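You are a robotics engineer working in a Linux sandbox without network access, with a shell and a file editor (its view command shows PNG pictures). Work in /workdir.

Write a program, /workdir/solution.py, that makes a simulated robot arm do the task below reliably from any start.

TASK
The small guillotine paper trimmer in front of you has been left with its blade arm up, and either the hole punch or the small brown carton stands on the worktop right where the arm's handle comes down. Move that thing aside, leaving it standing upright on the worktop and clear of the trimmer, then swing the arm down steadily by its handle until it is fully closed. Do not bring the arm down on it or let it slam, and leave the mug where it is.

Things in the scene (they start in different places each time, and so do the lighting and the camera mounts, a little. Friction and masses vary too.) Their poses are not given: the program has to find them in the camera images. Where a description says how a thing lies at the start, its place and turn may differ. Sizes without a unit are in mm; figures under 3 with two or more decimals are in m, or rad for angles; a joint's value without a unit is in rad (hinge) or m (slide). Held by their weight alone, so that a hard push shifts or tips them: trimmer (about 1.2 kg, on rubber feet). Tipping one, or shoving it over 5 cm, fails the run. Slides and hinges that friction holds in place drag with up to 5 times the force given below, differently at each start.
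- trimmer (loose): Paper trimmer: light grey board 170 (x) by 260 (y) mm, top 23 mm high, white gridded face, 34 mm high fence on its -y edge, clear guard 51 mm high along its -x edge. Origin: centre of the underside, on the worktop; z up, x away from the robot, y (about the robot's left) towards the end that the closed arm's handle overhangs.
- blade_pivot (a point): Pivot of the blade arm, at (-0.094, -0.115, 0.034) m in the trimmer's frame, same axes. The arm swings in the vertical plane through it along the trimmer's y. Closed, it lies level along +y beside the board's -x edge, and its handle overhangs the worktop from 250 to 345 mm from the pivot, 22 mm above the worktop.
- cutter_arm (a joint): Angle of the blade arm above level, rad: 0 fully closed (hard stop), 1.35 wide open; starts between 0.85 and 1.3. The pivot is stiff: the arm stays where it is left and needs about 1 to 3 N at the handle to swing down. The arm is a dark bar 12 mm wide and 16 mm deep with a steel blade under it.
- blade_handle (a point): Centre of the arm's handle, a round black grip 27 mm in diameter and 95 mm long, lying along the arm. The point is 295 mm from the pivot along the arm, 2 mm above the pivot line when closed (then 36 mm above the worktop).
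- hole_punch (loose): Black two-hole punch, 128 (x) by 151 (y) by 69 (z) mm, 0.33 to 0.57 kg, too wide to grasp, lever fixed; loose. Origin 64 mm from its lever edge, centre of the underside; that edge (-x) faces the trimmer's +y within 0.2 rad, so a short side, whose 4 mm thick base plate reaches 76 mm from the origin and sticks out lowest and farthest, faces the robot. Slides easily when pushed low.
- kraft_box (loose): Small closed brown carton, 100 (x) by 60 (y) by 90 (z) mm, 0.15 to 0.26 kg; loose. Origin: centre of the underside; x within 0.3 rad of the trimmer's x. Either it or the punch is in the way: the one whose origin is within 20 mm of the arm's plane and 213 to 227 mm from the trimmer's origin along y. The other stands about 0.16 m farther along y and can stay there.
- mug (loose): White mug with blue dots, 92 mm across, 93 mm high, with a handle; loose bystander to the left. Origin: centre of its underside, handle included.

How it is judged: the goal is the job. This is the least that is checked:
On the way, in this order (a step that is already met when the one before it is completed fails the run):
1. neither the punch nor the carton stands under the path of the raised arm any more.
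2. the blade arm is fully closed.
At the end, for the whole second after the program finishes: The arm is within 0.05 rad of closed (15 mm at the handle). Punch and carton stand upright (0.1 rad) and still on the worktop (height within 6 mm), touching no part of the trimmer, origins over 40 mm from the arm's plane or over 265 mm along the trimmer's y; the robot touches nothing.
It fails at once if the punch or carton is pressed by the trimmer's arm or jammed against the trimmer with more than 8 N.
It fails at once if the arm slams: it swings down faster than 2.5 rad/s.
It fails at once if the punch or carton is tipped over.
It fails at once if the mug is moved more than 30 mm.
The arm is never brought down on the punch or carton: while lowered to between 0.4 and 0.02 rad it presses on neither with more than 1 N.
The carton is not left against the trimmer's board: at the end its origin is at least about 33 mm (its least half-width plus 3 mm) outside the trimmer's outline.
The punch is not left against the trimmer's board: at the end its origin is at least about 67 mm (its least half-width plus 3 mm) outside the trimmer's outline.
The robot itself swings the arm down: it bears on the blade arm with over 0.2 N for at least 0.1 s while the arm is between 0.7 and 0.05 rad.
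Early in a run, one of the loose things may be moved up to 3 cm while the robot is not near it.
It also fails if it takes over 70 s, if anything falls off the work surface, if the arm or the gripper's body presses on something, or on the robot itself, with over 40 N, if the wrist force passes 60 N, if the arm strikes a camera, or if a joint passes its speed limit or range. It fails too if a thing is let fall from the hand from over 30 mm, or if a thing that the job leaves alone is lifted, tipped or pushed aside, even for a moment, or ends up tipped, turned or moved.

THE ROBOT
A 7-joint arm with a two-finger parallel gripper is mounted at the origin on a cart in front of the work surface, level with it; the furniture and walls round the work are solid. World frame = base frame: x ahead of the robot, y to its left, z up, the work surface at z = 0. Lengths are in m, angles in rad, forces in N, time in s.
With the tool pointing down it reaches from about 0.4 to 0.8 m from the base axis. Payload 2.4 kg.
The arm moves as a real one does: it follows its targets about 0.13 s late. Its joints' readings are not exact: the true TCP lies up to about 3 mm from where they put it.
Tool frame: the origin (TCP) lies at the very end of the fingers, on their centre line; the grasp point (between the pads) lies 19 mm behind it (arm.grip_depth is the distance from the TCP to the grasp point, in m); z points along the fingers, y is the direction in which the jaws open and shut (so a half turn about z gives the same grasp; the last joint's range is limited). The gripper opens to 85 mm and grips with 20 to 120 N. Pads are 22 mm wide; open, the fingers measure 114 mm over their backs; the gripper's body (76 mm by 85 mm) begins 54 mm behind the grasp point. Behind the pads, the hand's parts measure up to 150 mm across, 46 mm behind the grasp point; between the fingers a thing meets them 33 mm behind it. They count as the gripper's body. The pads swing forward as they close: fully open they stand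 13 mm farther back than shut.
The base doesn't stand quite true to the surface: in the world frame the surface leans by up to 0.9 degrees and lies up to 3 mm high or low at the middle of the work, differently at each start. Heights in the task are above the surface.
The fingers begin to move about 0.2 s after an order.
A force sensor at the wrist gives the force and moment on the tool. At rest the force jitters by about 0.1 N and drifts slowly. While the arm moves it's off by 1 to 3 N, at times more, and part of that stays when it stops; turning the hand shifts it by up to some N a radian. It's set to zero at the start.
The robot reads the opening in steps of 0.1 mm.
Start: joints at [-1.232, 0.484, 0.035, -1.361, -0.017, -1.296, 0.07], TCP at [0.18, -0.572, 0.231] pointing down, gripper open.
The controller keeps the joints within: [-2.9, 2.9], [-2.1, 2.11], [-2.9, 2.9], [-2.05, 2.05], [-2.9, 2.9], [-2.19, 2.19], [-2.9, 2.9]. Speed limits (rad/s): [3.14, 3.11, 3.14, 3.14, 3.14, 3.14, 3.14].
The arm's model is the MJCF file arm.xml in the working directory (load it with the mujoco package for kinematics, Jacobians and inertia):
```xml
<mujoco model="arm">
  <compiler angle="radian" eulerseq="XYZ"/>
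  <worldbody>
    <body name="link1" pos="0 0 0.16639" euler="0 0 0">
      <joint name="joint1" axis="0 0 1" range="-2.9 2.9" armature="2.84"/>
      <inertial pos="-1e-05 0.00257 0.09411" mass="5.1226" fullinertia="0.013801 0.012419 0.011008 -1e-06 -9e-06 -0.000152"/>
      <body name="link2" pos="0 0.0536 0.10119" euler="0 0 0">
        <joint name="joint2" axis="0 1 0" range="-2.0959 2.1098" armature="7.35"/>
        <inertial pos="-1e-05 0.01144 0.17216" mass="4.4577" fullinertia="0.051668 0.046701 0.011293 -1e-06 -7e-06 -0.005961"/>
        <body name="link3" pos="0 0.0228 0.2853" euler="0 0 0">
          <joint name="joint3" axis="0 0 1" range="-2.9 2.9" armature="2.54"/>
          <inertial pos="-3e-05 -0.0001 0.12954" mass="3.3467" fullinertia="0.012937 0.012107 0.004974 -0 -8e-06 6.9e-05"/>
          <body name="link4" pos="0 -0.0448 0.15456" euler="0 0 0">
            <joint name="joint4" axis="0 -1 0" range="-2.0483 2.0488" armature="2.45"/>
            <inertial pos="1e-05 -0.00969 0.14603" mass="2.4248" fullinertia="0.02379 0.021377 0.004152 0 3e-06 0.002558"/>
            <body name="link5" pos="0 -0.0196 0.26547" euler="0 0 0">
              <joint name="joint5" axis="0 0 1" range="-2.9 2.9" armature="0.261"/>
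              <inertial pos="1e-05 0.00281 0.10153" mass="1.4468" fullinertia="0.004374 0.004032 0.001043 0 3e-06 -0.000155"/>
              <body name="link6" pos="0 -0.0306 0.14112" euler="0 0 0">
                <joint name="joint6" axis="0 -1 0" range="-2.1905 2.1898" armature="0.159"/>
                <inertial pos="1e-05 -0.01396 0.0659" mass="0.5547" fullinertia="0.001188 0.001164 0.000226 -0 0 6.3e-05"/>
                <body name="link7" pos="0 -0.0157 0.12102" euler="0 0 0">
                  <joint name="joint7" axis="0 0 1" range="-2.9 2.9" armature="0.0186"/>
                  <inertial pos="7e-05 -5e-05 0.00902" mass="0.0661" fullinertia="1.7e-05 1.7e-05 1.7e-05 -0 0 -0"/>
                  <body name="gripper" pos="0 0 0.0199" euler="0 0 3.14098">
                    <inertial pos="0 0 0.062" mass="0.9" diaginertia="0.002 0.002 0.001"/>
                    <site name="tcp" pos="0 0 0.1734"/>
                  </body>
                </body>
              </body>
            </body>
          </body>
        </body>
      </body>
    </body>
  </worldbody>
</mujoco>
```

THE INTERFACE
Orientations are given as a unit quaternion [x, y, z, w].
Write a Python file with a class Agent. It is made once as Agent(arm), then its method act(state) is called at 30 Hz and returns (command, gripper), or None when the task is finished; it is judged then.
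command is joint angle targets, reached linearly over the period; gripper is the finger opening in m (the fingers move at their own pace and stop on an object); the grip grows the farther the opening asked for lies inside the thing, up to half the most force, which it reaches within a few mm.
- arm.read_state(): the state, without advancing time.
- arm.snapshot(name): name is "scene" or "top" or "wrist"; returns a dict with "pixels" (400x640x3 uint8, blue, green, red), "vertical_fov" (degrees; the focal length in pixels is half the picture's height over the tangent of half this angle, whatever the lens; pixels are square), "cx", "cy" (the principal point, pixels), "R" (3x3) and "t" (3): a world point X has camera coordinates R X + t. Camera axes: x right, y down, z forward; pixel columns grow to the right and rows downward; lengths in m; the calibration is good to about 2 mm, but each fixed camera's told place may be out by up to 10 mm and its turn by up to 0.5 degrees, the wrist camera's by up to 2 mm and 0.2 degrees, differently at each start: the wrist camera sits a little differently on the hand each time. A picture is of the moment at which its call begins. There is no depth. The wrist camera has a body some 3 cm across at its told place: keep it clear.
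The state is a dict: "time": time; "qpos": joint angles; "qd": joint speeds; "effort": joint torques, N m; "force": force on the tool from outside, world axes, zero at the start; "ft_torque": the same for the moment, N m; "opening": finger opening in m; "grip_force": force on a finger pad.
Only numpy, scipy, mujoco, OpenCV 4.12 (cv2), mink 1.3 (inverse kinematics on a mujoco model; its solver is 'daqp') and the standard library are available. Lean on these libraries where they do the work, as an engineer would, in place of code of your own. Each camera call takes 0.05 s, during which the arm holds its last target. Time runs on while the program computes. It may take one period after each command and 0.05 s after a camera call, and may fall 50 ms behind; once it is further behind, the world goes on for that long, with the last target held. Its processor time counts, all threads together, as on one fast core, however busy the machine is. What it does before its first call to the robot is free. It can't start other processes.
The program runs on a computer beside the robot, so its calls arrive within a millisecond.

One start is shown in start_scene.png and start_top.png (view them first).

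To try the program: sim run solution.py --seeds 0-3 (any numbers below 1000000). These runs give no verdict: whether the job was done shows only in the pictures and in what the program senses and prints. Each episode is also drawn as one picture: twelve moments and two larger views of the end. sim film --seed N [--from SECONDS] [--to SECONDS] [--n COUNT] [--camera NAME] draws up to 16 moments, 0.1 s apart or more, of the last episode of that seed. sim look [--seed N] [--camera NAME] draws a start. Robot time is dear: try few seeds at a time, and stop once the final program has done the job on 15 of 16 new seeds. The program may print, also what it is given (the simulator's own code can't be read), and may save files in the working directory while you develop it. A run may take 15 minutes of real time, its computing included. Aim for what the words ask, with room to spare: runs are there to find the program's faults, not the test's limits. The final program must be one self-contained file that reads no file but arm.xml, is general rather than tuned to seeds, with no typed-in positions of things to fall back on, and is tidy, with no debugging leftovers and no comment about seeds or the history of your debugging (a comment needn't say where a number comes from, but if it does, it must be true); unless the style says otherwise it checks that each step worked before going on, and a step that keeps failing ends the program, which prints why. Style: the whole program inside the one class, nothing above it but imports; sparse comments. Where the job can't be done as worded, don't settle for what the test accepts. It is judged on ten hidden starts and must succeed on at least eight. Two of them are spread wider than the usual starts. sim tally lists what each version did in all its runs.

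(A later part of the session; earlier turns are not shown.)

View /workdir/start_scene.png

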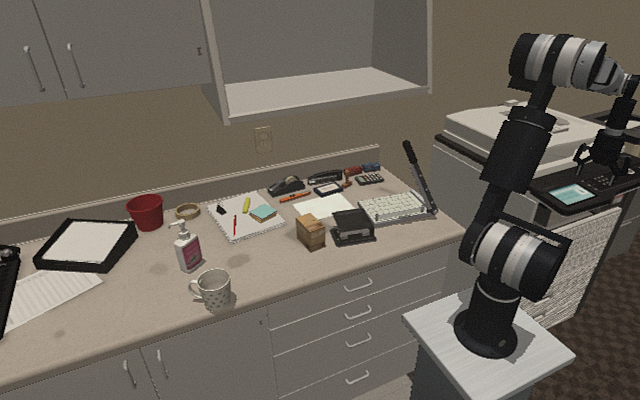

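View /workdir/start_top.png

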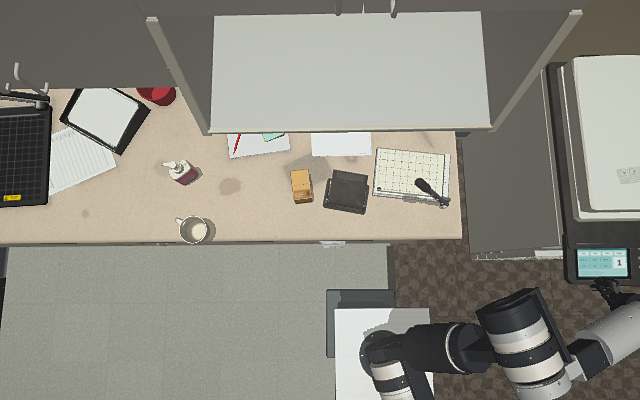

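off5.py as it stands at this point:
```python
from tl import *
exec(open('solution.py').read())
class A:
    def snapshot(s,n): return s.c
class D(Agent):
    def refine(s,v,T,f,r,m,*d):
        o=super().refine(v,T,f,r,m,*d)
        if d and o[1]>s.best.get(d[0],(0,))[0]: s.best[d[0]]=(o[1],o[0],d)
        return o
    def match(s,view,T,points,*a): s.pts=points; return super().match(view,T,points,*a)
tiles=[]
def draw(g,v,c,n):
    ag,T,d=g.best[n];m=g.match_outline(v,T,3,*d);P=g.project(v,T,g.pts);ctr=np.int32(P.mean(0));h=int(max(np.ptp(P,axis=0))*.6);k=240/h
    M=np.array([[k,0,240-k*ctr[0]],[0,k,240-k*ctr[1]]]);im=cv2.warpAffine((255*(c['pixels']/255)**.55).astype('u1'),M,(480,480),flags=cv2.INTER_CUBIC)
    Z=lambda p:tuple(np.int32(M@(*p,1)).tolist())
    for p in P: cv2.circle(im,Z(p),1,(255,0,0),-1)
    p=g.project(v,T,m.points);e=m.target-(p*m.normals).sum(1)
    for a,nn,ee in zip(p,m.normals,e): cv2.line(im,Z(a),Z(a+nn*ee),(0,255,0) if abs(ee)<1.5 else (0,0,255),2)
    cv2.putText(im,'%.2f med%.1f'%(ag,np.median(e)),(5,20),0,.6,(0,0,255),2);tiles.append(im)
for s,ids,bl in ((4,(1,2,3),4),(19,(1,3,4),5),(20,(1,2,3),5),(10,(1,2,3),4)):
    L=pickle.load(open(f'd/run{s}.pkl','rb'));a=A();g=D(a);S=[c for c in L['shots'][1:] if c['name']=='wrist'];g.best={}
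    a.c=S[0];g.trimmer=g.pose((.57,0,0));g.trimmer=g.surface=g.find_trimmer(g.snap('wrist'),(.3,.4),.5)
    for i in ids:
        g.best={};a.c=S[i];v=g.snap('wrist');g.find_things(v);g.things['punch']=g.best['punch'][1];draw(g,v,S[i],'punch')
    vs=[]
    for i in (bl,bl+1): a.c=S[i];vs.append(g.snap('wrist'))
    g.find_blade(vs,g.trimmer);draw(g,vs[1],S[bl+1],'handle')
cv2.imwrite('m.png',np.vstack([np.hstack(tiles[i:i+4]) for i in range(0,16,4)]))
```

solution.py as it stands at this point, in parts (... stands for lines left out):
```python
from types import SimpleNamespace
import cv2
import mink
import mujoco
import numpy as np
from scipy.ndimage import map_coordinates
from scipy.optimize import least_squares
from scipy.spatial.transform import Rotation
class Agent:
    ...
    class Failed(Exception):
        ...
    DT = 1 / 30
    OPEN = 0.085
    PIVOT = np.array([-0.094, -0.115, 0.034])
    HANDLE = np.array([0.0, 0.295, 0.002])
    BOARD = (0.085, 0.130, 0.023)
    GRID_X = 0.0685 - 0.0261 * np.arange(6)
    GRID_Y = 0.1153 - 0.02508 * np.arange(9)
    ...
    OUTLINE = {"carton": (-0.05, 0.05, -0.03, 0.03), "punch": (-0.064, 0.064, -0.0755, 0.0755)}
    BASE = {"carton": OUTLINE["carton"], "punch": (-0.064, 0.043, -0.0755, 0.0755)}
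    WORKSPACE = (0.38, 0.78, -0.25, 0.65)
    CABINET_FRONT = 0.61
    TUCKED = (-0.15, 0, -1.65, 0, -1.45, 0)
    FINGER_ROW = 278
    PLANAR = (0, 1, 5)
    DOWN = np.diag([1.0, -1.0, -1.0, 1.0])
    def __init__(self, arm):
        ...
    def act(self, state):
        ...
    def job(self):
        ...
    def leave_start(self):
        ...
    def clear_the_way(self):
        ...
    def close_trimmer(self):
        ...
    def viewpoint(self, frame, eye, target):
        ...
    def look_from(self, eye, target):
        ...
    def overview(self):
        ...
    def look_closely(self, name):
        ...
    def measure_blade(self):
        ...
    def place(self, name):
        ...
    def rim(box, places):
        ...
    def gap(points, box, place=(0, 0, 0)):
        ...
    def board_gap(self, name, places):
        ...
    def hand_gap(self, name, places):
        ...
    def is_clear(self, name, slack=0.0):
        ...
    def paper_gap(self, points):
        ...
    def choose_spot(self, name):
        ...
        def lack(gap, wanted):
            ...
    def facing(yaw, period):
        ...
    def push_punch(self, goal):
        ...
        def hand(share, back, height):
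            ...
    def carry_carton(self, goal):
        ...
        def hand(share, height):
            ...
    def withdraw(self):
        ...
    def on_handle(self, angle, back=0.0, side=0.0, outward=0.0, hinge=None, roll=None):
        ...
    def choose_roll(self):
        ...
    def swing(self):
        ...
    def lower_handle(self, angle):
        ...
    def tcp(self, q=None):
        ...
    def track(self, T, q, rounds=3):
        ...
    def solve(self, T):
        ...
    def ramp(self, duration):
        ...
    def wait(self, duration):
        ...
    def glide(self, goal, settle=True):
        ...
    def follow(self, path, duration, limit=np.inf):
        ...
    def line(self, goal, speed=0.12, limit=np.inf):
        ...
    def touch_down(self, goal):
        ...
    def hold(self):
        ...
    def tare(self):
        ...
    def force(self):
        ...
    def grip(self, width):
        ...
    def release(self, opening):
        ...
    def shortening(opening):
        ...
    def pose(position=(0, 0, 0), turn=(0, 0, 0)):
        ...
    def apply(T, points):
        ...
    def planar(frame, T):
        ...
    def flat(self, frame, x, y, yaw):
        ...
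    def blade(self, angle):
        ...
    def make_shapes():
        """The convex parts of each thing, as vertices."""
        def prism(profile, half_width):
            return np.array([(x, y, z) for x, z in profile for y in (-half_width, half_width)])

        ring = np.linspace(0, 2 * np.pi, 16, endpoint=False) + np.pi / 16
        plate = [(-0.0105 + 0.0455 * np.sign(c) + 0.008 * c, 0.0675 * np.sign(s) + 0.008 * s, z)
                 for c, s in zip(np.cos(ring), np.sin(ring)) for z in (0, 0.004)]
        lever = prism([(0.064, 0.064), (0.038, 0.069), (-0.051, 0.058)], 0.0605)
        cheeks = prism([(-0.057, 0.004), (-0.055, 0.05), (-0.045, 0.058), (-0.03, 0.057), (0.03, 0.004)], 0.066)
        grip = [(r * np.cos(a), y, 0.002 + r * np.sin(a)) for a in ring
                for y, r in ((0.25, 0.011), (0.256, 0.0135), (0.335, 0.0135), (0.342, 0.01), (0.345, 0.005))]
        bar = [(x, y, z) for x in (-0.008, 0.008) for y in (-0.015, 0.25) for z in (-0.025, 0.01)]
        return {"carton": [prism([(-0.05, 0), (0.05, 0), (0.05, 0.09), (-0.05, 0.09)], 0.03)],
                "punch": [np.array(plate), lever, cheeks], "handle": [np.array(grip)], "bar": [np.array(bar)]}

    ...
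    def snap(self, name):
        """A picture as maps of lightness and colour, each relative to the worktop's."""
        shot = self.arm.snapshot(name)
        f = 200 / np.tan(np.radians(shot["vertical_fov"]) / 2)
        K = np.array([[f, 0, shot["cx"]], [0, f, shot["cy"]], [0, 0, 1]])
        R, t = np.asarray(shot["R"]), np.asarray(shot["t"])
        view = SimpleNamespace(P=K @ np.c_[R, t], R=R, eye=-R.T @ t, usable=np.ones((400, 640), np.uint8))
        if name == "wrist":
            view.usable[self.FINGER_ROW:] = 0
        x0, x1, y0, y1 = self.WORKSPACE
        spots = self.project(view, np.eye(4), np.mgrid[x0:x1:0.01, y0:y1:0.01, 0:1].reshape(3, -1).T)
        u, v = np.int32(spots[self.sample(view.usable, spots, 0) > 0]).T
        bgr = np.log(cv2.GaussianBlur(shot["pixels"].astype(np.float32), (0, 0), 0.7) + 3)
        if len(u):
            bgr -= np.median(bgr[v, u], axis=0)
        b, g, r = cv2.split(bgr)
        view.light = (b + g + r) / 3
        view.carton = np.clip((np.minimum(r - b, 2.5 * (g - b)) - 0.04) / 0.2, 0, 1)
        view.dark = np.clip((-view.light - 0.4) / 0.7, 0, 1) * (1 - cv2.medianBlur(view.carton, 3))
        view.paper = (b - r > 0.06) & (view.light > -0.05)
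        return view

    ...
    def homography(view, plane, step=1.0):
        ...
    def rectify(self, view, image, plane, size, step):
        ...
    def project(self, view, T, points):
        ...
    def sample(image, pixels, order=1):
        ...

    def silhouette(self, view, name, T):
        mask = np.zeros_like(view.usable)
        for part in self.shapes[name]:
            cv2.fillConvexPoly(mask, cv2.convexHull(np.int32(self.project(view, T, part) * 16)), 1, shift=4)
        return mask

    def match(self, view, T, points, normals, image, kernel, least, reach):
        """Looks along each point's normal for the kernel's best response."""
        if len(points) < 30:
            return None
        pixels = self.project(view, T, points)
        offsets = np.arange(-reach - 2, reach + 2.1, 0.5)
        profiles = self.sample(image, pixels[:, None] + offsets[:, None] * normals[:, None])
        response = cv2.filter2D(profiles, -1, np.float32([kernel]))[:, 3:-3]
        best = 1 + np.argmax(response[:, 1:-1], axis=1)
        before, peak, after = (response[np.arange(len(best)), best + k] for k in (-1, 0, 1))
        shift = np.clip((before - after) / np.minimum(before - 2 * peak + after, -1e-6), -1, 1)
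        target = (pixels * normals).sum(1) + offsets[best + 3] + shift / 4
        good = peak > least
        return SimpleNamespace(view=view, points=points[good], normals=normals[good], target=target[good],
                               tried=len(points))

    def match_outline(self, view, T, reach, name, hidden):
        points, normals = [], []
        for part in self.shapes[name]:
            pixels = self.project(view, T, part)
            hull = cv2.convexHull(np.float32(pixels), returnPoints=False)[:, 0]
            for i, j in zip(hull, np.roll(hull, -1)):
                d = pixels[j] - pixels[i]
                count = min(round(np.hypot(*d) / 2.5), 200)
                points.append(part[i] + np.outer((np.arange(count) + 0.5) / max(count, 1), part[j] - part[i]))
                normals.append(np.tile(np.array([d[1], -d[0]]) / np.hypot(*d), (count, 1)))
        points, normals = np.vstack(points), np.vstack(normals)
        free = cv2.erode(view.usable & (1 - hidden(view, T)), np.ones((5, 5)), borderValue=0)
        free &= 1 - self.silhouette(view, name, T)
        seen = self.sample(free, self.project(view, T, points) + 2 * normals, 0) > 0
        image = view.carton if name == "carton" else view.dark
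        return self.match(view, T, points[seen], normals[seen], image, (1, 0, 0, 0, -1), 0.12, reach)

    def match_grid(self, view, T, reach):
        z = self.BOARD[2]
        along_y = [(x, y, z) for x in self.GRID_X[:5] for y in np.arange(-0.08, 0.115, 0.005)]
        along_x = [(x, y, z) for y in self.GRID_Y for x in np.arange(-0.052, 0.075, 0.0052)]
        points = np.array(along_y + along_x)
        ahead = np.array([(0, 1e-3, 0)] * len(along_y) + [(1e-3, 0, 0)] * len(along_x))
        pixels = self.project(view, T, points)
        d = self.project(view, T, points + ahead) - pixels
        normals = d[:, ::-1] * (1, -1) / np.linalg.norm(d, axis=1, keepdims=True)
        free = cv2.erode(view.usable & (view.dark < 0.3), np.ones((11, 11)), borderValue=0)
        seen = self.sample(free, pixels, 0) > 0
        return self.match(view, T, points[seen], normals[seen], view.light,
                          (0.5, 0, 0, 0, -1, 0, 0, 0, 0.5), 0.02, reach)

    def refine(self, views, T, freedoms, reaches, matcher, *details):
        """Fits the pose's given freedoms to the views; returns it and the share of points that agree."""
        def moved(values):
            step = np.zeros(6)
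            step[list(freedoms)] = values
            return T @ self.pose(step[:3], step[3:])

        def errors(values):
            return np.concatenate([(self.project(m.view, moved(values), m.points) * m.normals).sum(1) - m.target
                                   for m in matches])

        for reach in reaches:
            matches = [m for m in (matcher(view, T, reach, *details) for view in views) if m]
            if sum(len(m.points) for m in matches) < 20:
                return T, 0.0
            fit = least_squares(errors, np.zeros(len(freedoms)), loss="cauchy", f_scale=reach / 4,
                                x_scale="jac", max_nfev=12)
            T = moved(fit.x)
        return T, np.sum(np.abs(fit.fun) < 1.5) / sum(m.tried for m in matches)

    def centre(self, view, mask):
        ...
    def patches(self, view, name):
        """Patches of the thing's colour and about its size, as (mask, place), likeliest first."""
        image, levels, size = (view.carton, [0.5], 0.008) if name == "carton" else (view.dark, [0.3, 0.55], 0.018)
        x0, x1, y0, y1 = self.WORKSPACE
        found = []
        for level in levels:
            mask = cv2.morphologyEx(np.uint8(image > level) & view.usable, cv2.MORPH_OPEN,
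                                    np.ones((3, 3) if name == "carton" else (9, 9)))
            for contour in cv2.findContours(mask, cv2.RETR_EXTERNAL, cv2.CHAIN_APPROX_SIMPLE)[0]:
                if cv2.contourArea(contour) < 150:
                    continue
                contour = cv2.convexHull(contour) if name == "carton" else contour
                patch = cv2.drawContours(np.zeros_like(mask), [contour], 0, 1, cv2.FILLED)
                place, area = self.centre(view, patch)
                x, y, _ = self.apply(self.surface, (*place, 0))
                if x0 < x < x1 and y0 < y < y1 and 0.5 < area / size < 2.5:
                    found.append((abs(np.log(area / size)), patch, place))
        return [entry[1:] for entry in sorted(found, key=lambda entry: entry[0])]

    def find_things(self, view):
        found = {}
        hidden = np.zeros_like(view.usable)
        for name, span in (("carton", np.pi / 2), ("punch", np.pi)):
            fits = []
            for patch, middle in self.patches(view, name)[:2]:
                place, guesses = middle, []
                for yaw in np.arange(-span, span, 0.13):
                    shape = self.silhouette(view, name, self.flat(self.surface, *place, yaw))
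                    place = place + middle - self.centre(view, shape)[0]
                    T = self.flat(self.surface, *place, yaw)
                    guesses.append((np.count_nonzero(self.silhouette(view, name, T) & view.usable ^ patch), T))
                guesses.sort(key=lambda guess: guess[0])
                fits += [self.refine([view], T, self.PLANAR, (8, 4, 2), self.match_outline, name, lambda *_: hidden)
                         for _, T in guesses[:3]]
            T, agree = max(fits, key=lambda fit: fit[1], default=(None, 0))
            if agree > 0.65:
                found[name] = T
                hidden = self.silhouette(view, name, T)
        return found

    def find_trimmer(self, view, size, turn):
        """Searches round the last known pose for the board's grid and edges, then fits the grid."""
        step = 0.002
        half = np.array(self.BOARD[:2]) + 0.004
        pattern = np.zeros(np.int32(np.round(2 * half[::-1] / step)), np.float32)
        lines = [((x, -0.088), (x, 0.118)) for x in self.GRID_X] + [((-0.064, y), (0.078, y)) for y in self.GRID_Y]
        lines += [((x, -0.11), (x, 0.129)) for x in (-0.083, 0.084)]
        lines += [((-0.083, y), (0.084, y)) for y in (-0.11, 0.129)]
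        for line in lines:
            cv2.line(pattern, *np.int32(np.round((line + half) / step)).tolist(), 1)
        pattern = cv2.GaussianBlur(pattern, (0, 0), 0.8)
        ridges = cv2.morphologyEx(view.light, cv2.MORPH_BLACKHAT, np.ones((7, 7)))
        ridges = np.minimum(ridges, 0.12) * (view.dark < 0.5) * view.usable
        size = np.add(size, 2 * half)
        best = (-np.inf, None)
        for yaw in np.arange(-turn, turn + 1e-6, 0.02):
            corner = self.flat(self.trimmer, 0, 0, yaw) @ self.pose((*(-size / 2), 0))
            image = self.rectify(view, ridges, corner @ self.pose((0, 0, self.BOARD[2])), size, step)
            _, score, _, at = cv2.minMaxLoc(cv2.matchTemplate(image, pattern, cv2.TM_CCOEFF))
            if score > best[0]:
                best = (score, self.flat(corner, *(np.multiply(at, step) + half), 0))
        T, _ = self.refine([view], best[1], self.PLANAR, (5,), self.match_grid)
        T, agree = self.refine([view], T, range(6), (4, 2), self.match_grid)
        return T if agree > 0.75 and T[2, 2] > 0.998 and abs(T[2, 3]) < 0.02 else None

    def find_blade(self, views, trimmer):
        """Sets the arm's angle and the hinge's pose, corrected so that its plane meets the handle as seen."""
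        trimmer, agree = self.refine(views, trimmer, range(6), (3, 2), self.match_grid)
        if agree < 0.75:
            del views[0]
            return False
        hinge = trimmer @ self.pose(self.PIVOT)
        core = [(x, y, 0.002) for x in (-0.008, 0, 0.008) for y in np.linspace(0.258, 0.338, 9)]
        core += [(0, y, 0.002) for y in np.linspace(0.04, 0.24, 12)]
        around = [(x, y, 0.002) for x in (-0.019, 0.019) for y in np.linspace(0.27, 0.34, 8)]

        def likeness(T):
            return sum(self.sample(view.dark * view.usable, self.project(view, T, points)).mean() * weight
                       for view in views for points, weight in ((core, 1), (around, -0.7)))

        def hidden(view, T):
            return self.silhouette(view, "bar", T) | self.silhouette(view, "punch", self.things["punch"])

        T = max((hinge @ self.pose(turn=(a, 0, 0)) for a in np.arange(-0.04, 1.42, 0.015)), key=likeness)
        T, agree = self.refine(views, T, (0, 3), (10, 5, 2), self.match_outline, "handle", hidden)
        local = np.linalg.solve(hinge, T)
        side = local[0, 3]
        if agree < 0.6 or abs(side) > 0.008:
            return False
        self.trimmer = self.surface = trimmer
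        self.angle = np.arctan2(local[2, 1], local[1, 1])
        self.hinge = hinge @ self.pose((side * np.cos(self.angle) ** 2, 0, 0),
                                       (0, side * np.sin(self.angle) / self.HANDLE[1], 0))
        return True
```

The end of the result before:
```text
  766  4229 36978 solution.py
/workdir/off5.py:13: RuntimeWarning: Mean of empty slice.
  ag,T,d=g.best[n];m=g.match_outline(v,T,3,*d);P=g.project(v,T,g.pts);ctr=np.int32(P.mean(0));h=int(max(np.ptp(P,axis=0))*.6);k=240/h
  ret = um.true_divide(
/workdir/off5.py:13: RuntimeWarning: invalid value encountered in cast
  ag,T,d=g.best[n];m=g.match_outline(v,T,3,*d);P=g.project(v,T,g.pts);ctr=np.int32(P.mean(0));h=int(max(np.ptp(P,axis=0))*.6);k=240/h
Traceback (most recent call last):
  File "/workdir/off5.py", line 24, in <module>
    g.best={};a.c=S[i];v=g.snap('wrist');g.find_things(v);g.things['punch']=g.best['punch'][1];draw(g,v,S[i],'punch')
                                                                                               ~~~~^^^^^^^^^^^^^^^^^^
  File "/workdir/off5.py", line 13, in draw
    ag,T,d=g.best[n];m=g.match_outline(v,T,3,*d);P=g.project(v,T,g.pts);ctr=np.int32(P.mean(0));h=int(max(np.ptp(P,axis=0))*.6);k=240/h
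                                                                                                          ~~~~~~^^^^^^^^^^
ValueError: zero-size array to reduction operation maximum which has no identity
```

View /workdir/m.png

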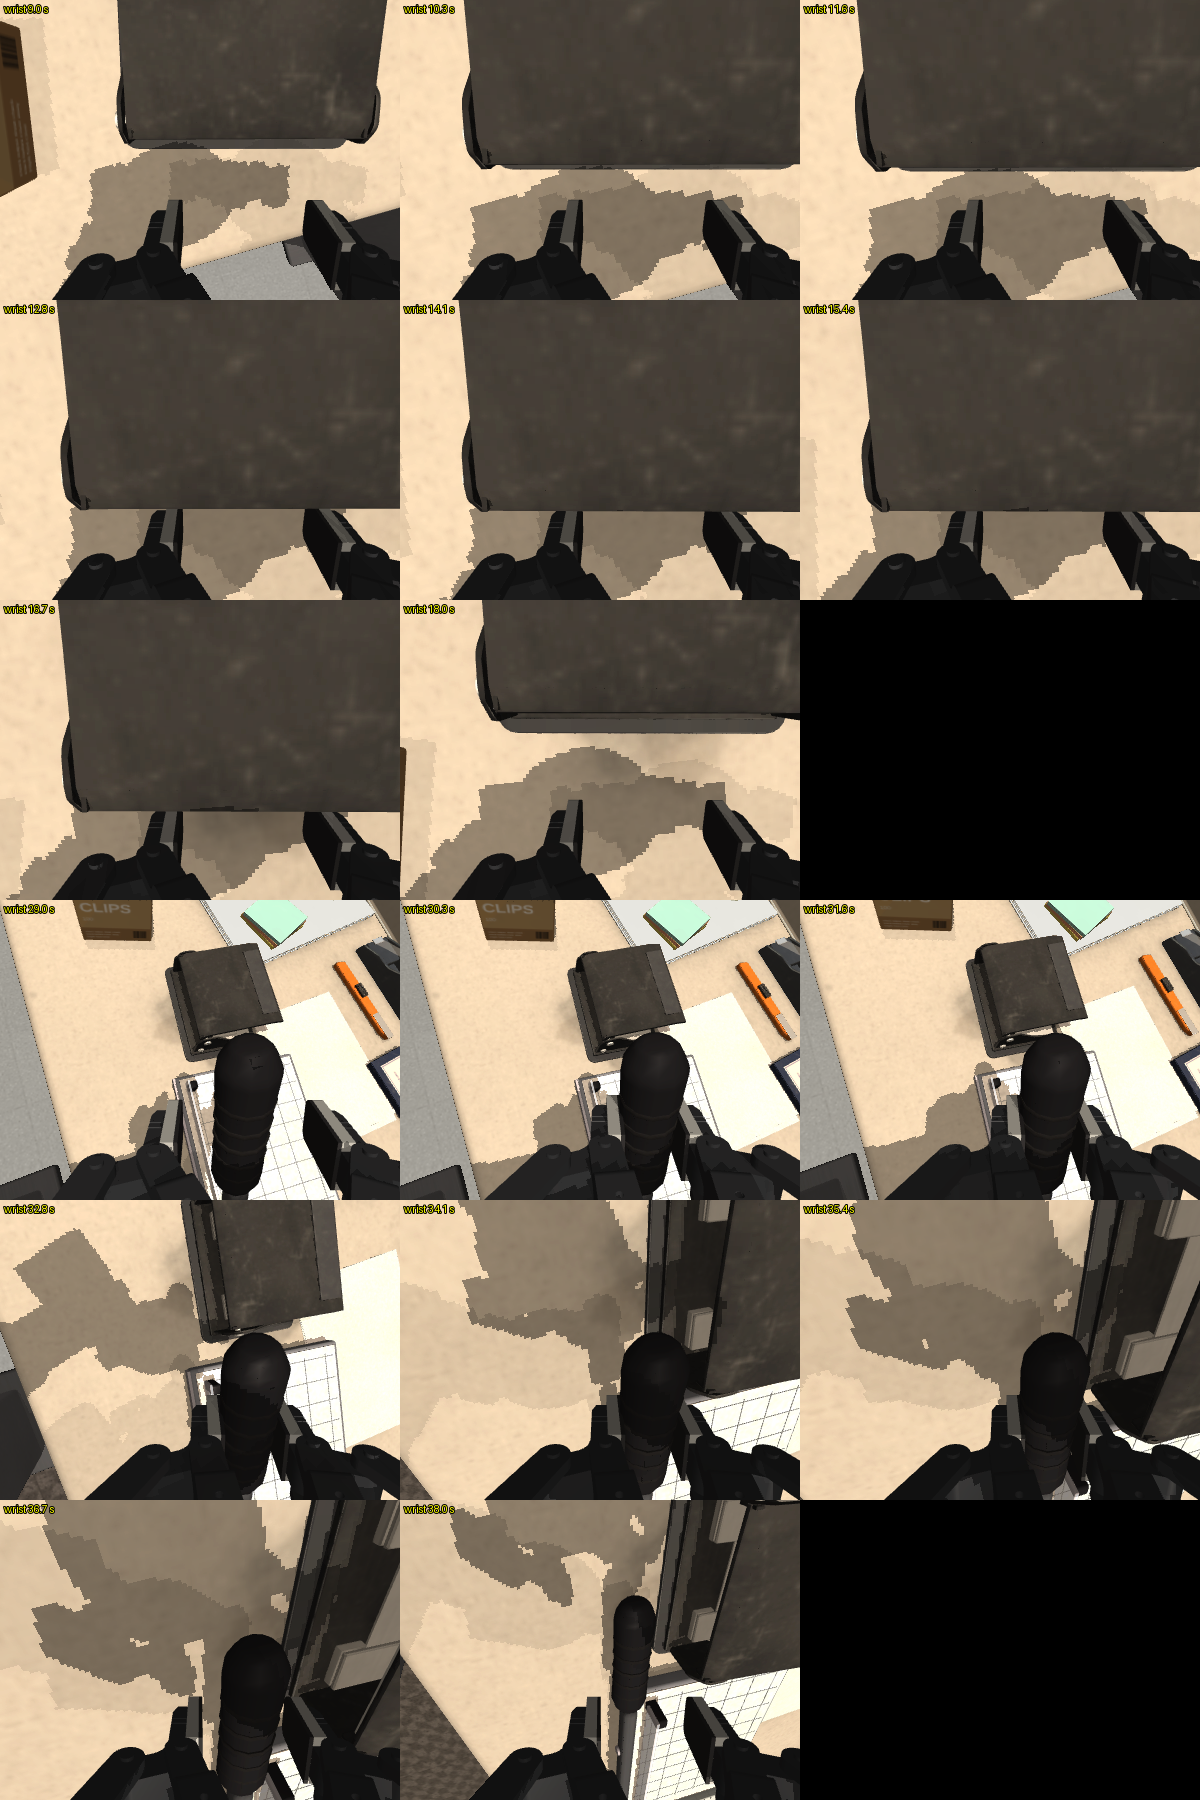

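```bash
cd /workdir; sed -i "s/ag,T,d=g.best\[n\];/ag,T,d=g.best[n];d=d if n=='handle' else (n,lambda *_:v.usable*0);/" off5.py; rm m.png; python off5.py
```

View /workdir/m.png

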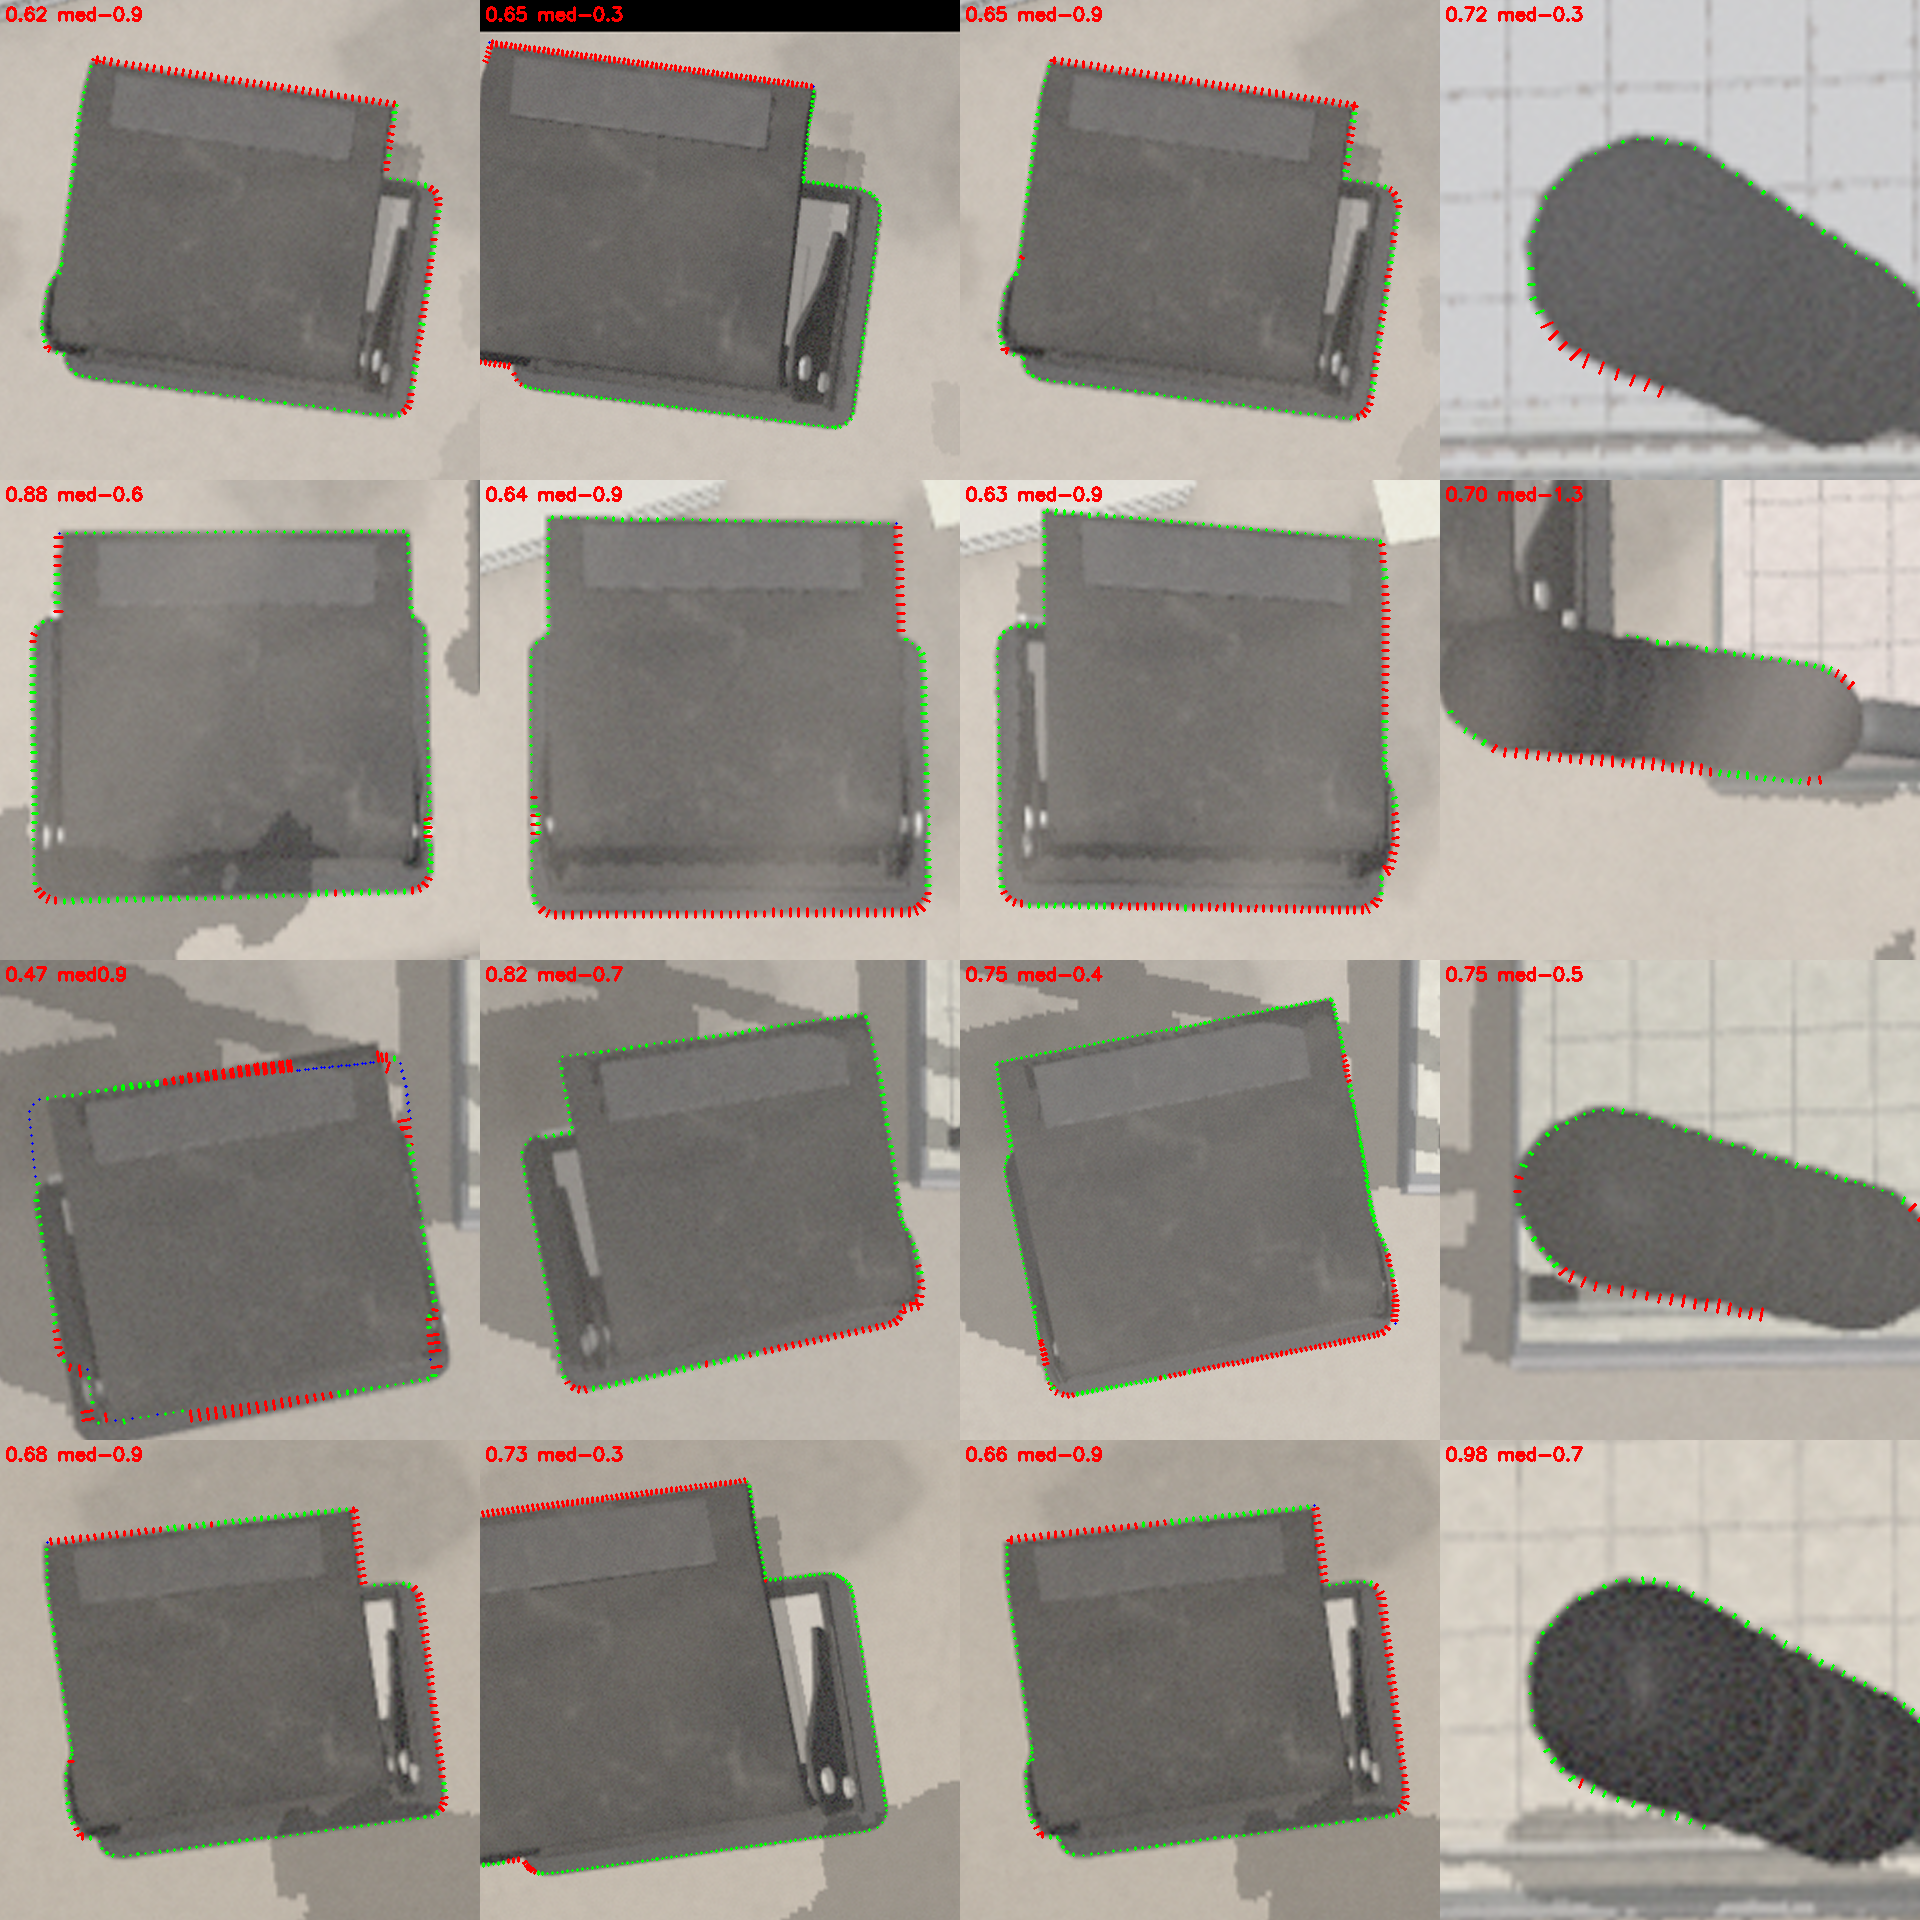

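```bash
cd /workdir; python - <<'E'
s=open('/workdir/solution.py').read()
def R(a,b):
    global s
    assert s.count(a)==1,a
    s=s.replace(a,b)
R("np.clip((-view.light - 0.4) / 0.7, 0, 1)","np.clip((-view.light - 0.2) / 0.8, 0, 1)")
R("(view.dark, [0.3, 0.55], 0.018)","(view.dark, [0.3, 0.45, 0.6, 0.75], 0.018)")
R("(view.dark < 0.3)","(view.dark < 0.55)")
R("(view.dark < 0.5) * view.usable","(view.dark < 0.7) * view.usable")
R("""        image = view.carton if name == "carton" else view.dark
        return self.match(view, T, points[seen], normals[seen], image, (1, 0, 0, 0, -1), 0.12, reach)
""","""        # On the logarithmic scale a dark thing's edge lies a little inside it.
        image, inset = (view.carton, 0.0) if name == "carton" else (view.dark, 0.6)
        return self.match(view, T, points[seen], normals[seen], image, (1, 0, 0, 0, -1), 0.1, reach, inset)
""")
R("kernel, least, reach):","kernel, least, reach, inset=0.0):")
R("offsets[best + 3] + shift / 4","offsets[best + 3] + shift / 4 + inset")
R("np.sum(np.abs(fit.fun) < 1.5)","np.sum(np.abs(fit.fun) < 0.7 * reach)")
a=s.index("    def find_things");b=s.index("    def find_trimmer")
s=s[:a]+'''    def guesses(self, view, name):
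        """For each likely patch, the pose that covers it best within each quarter turn."""
        for patch, middle in self.patches(view, name)[:4]:
            place = middle
            for quarter in range(2 if name == "carton" else 4):
                poses = []
                for yaw in (quarter + np.arange(-0.5, 0.5, 1 / 12)) * np.pi / 2:
                    shape = self.silhouette(view, name, self.flat(self.surface, *place, yaw))
                    place = place + middle - self.centre(view, shape)[0]
                    poses.append(self.flat(self.surface, *place, yaw))
                yield min(poses, key=lambda T: np.count_nonzero(self.silhouette(view, name, T) & view.usable ^ patch))

    def find_things(self, view):
        found = {}
        hidden = np.zeros_like(view.usable)
        for name in ("carton", "punch"):
            best = 0.75
            for guess in self.guesses(view, name):
                T, agree = self.refine([view], guess, self.PLANAR, (10, 5, 3), self.match_outline, name,
                                       lambda *_: hidden)
                if agree > best:
                    found[name], best = T, agree
                if agree > 0.95:
                    break
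            if name in found:
                hidden = self.silhouette(view, name, found[name])
        return found

'''+s[b:]
R("(10, 5, 2), self.match_outline, \"handle\"","(10, 5, 3), self.match_outline, \"handle\"")
R("(0.25, 0.011), (0.256, 0.0135), (0.335, 0.0135), (0.342, 0.01), (0.345, 0.005)","(0.25, 0.01), (0.257, 0.013), (0.335, 0.013), (0.342, 0.01), (0.345, 0.005)")
open('/workdir/solution.py','w').write(s)
E
python off5.py; time python off4.py 4 5 20 23 19 10
```

View /workdir/m.png

```text
seed 4
  top1 | g99 | g99 c100 p99 | g100 c100 p93 | g100 c99 p99 | g99 | a1.271 g99 h100 | g99 | a0.010 g100 h100
  top1 | g99 | g99 c100 p100 | g100 c100 p93 | g100 c96 p100 | g99 | a1.272 g98 h96 | g99 | a0.010 g99 h90
  top1 | g99 | g99 c100 p99 | g100 c100 p93 | g99 c99 p99 | g99 | a1.271 g99 h100 | g98 | a0.009 g100 h100
  top1 | g99 | g99 c100 p99 | g100 c100 p92 | g100 c98 p93 | g97 | a1.271 g99 h100 | g98 | a0.009 g100 h100
  top1 | g98 | g99 c100 p99 | g100 c100 p92 | g100 c98 p99 | g98 | a1.271 g98 h100 | g99 | a0.010 g100 h100
  top1 | g99 | g99 c100 p96 | g100 c100 p93 | g99 c96 p99 | g99 | a1.271 g99 h100 | g98 | a0.010 g100 h100
  top1 | g99 | g98 c100 p100 | g100 c100 p93 | g100 c97 p99 | g98 | a1.272 g99 h100 | g99 | a0.012 g100 h90
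seed 5
  top1 | g100 | g100 c100 p100 | g99 c99 p100 | g100 c100 p99 | g99 | a0.974 g100 h98 | g100 | a0.017 g100 h100
  top1 | g100 | g100 c100 p100 | g99 c82 p99 | g98 c99 p99 | g99 | a0.974 g98 h91 | g100 | a0.017 g99 h100
  top1 | g99 | g99 c99 p100 | g99 c96 p99 | g100 c99 p99 | g99 | a0.974 g100 h98 | g100 | a0.018 g98 h100
  top1 | g99 | g100 c100 p100 | g99 c85 p99 | g100 c99 p99 | g99 | a0.974 g100 h97 | g98 | a0.017 g99 h100
  top1 | g99 | g100 c100 p100 | g95 c86 p99 | g100 c100 p99 | g99 | a0.974 g99 h98 | t-NONE g64 | a0.027 g98 h100
  top1 | g100 | g99 c99 p100 | c-ERR8 p-NONE g99 c75 p54 | g99 c100 p99 | g97 | a0.973 g97 h97 | g97 | a0.016 g98 h100
  top1 | g100 | g100 c100 p99 | c-ERR8 g99 c77 p97 | g99 c100 p97 | g99 | a0.974 g99 h99 | g97 | a0.016 g99 h100
seed 20
  top1 | g99 | g99 c100 p100 | g99 c100 p100 | g99 c100 p99 | g99 c100 p99 | g98 | a1.131 g100 h97 | g100 | a0.019 g100 h100
  top1 | g98 | g99 c100 p100 | p-NONE g96 c100 p54 | g99 c99 p93 | g97 c100 p84 | g98 | a1.131 g98 h87 | g100 | a0.018 g99 h95
  top1 | g98 | g99 c100 p100 | g99 c100 p98 | g98 c86 p98 | g98 c100 p98 | g98 | a1.131 g99 h96 | g100 | a0.020 g100 h100
  top1 | g99 | g97 c100 p100 | g98 c100 p99 | g99 c100 p98 | g99 c100 p98 | g98 | a1.131 g99 h89 | g99 | a0.019 g99 h99
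  top1 | g98 | g98 c100 p100 | g99 c100 p100 | g99 c97 p98 | g98 c100 p99 | g98 | a1.131 g100 h97 | g97 | a0.022 g98 h96
  top1 | g99 | g99 c100 p100 | g99 c100 p100 | g99 c99 p98 | g99 c100 p86 | g99 | a1.131 g100 h95 | g100 | a0.019 g100 h100
  top1 | g99 | g98 c100 p100 | g99 c100 p100 | p-NONE g99 c100 p28 | g99 c100 p98 | g99 | a1.129 g99 h97 | g100 | a0.020 g100 h100
seed 23
  top1 | g99 | g100 c100 p99 | g100 c100 p92 | g100 c100 p99 | g98 | a1.145 g98 h82 | g100 | a0.024 g99 h100
  top1 | g99 | g99 c100 p99 | g100 c100 p90 | g98 c100 p89 | g98 | a1.147 g97 h80 | g99 | a0.023 g99 h92
  top1 | g98 | g100 c100 p90 | g100 c100 p95 | g98 c99 p93 | g98 | a1.145 g98 h73 | g98 | a0.020 g97 h100
  top1 | g95 | g100 c100 p91 | g100 c100 p94 | g99 c100 p99 | g98 | a1.146 g98 h84 | g99 | a0.023 g99 h100
  top1 | g96 | g100 c100 p97 | g100 c100 p93 | g97 c100 p96 | g96 | a1.146 g98 h80 | g99 | a0.022 g99 h100
  top1 | g98 | g99 c100 p99 | g100 c100 p90 | g100 c100 p93 | g98 | a1.146 g97 h85 | g97 | a0.021 g99 h100
  top1 | g98 | g100 c100 p99 | c-NONE g91 c38 p93 | g100 c100 p99 | g96 | a1.146 g96 h85 | g97 | a0.022 g98 h100
seed 19
  top1 | g99 | g100 c100 p100 | g100 c100 p100 | g100 c100 p98 | g100 c100 p100 | g98 | a0.891 g99 h100 | g100 | a0.008 g100 h100 | a0.007 g100 h100
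  top1 | g99 | g100 c98 p100 | g100 c97 p96 | g100 c99 p98 | g100 c100 p100 | g96 | a0.892 g99 h99 | g98 | a0.009 g99 h100 | a0.010 g98 h100
  top1 | g99 | g100 c100 p100 | c-NONE g100 c69 p99 | g98 c100 p98 | g100 c100 p100 | g98 | a0.892 g99 h100 | g100 | a0.008 g100 h100 | a0.007 g99 h100
  top1 | g98 | g99 c98 p100 | g100 c100 p100 | g99 c99 p98 | g100 c100 p100 | g97 | a0.892 g98 h100 | t-NONE g25 | b-NONE g99 | a0.004 g99 h100
  top1 | g99 | g99 c96 p100 | g100 c97 p100 | g99 c99 p98 | g100 c100 p98 | g95 | a0.892 g99 h100 | g99 | a0.010 g99 h100 | a0.008 g99 h100
  top1 | g99 | g99 c100 p100 | g100 c99 p100 | g100 c99 p98 | g98 c100 p100 | g98 | a0.892 g100 h100 | g97 | a0.010 g100 h100 | a0.008 g98 h100
  top1 | g99 | g100 c98 p100 | c-NONE g100 c68 p99 | g100 c99 p97 | g98 c100 p100 | g94 | a0.891 g99 h100 | g98 | a0.008 g99 h100 | a0.007 g98 h100
seed 10
  top1 | g99 | g100 c100 p99 | g100 c100 p95 | g100 c100 p99 | g99 | a1.232 g100 h96 | g99 | a0.011 g99 h100
  top1 | g94 | g98 c100 p99 | g100 c97 p96 | g100 c99 p99 | g96 | a1.232 g100 h96 | g98 | a0.011 g99 h100
  top1 | g99 | g99 c100 p99 | g100 c100 p89 | g98 c99 p99 | g99 | a1.232 g100 h98 | g97 | a0.011 g99 h100
  top1 | g98 | g99 c100 p99 | g99 c90 p94 | g100 c98 p100 | g99 | a1.231 g99 h96 | g97 | a0.011 g99 h100
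  top1 | g99 | g100 c100 p99 | g99 c96 p98 | g99 c100 p99 | g98 | a1.232 g100 h98 | g99 | a0.011 g99 h100
  top1 | g95 | g99 c100 p99 | g99 c100 p97 | g100 c100 p99 | g100 | a1.232 g98 h95 | g99 | a0.011 g98 h100
  top1 | g97 | g100 c100 p99 | g100 c99 p96 | g100 c99 p100 | g99 | a1.232 g100 h84 | g99 | a0.011 g98 h100

real	0m45.557s
user	0m46.055s
sys	0m0.080s
```

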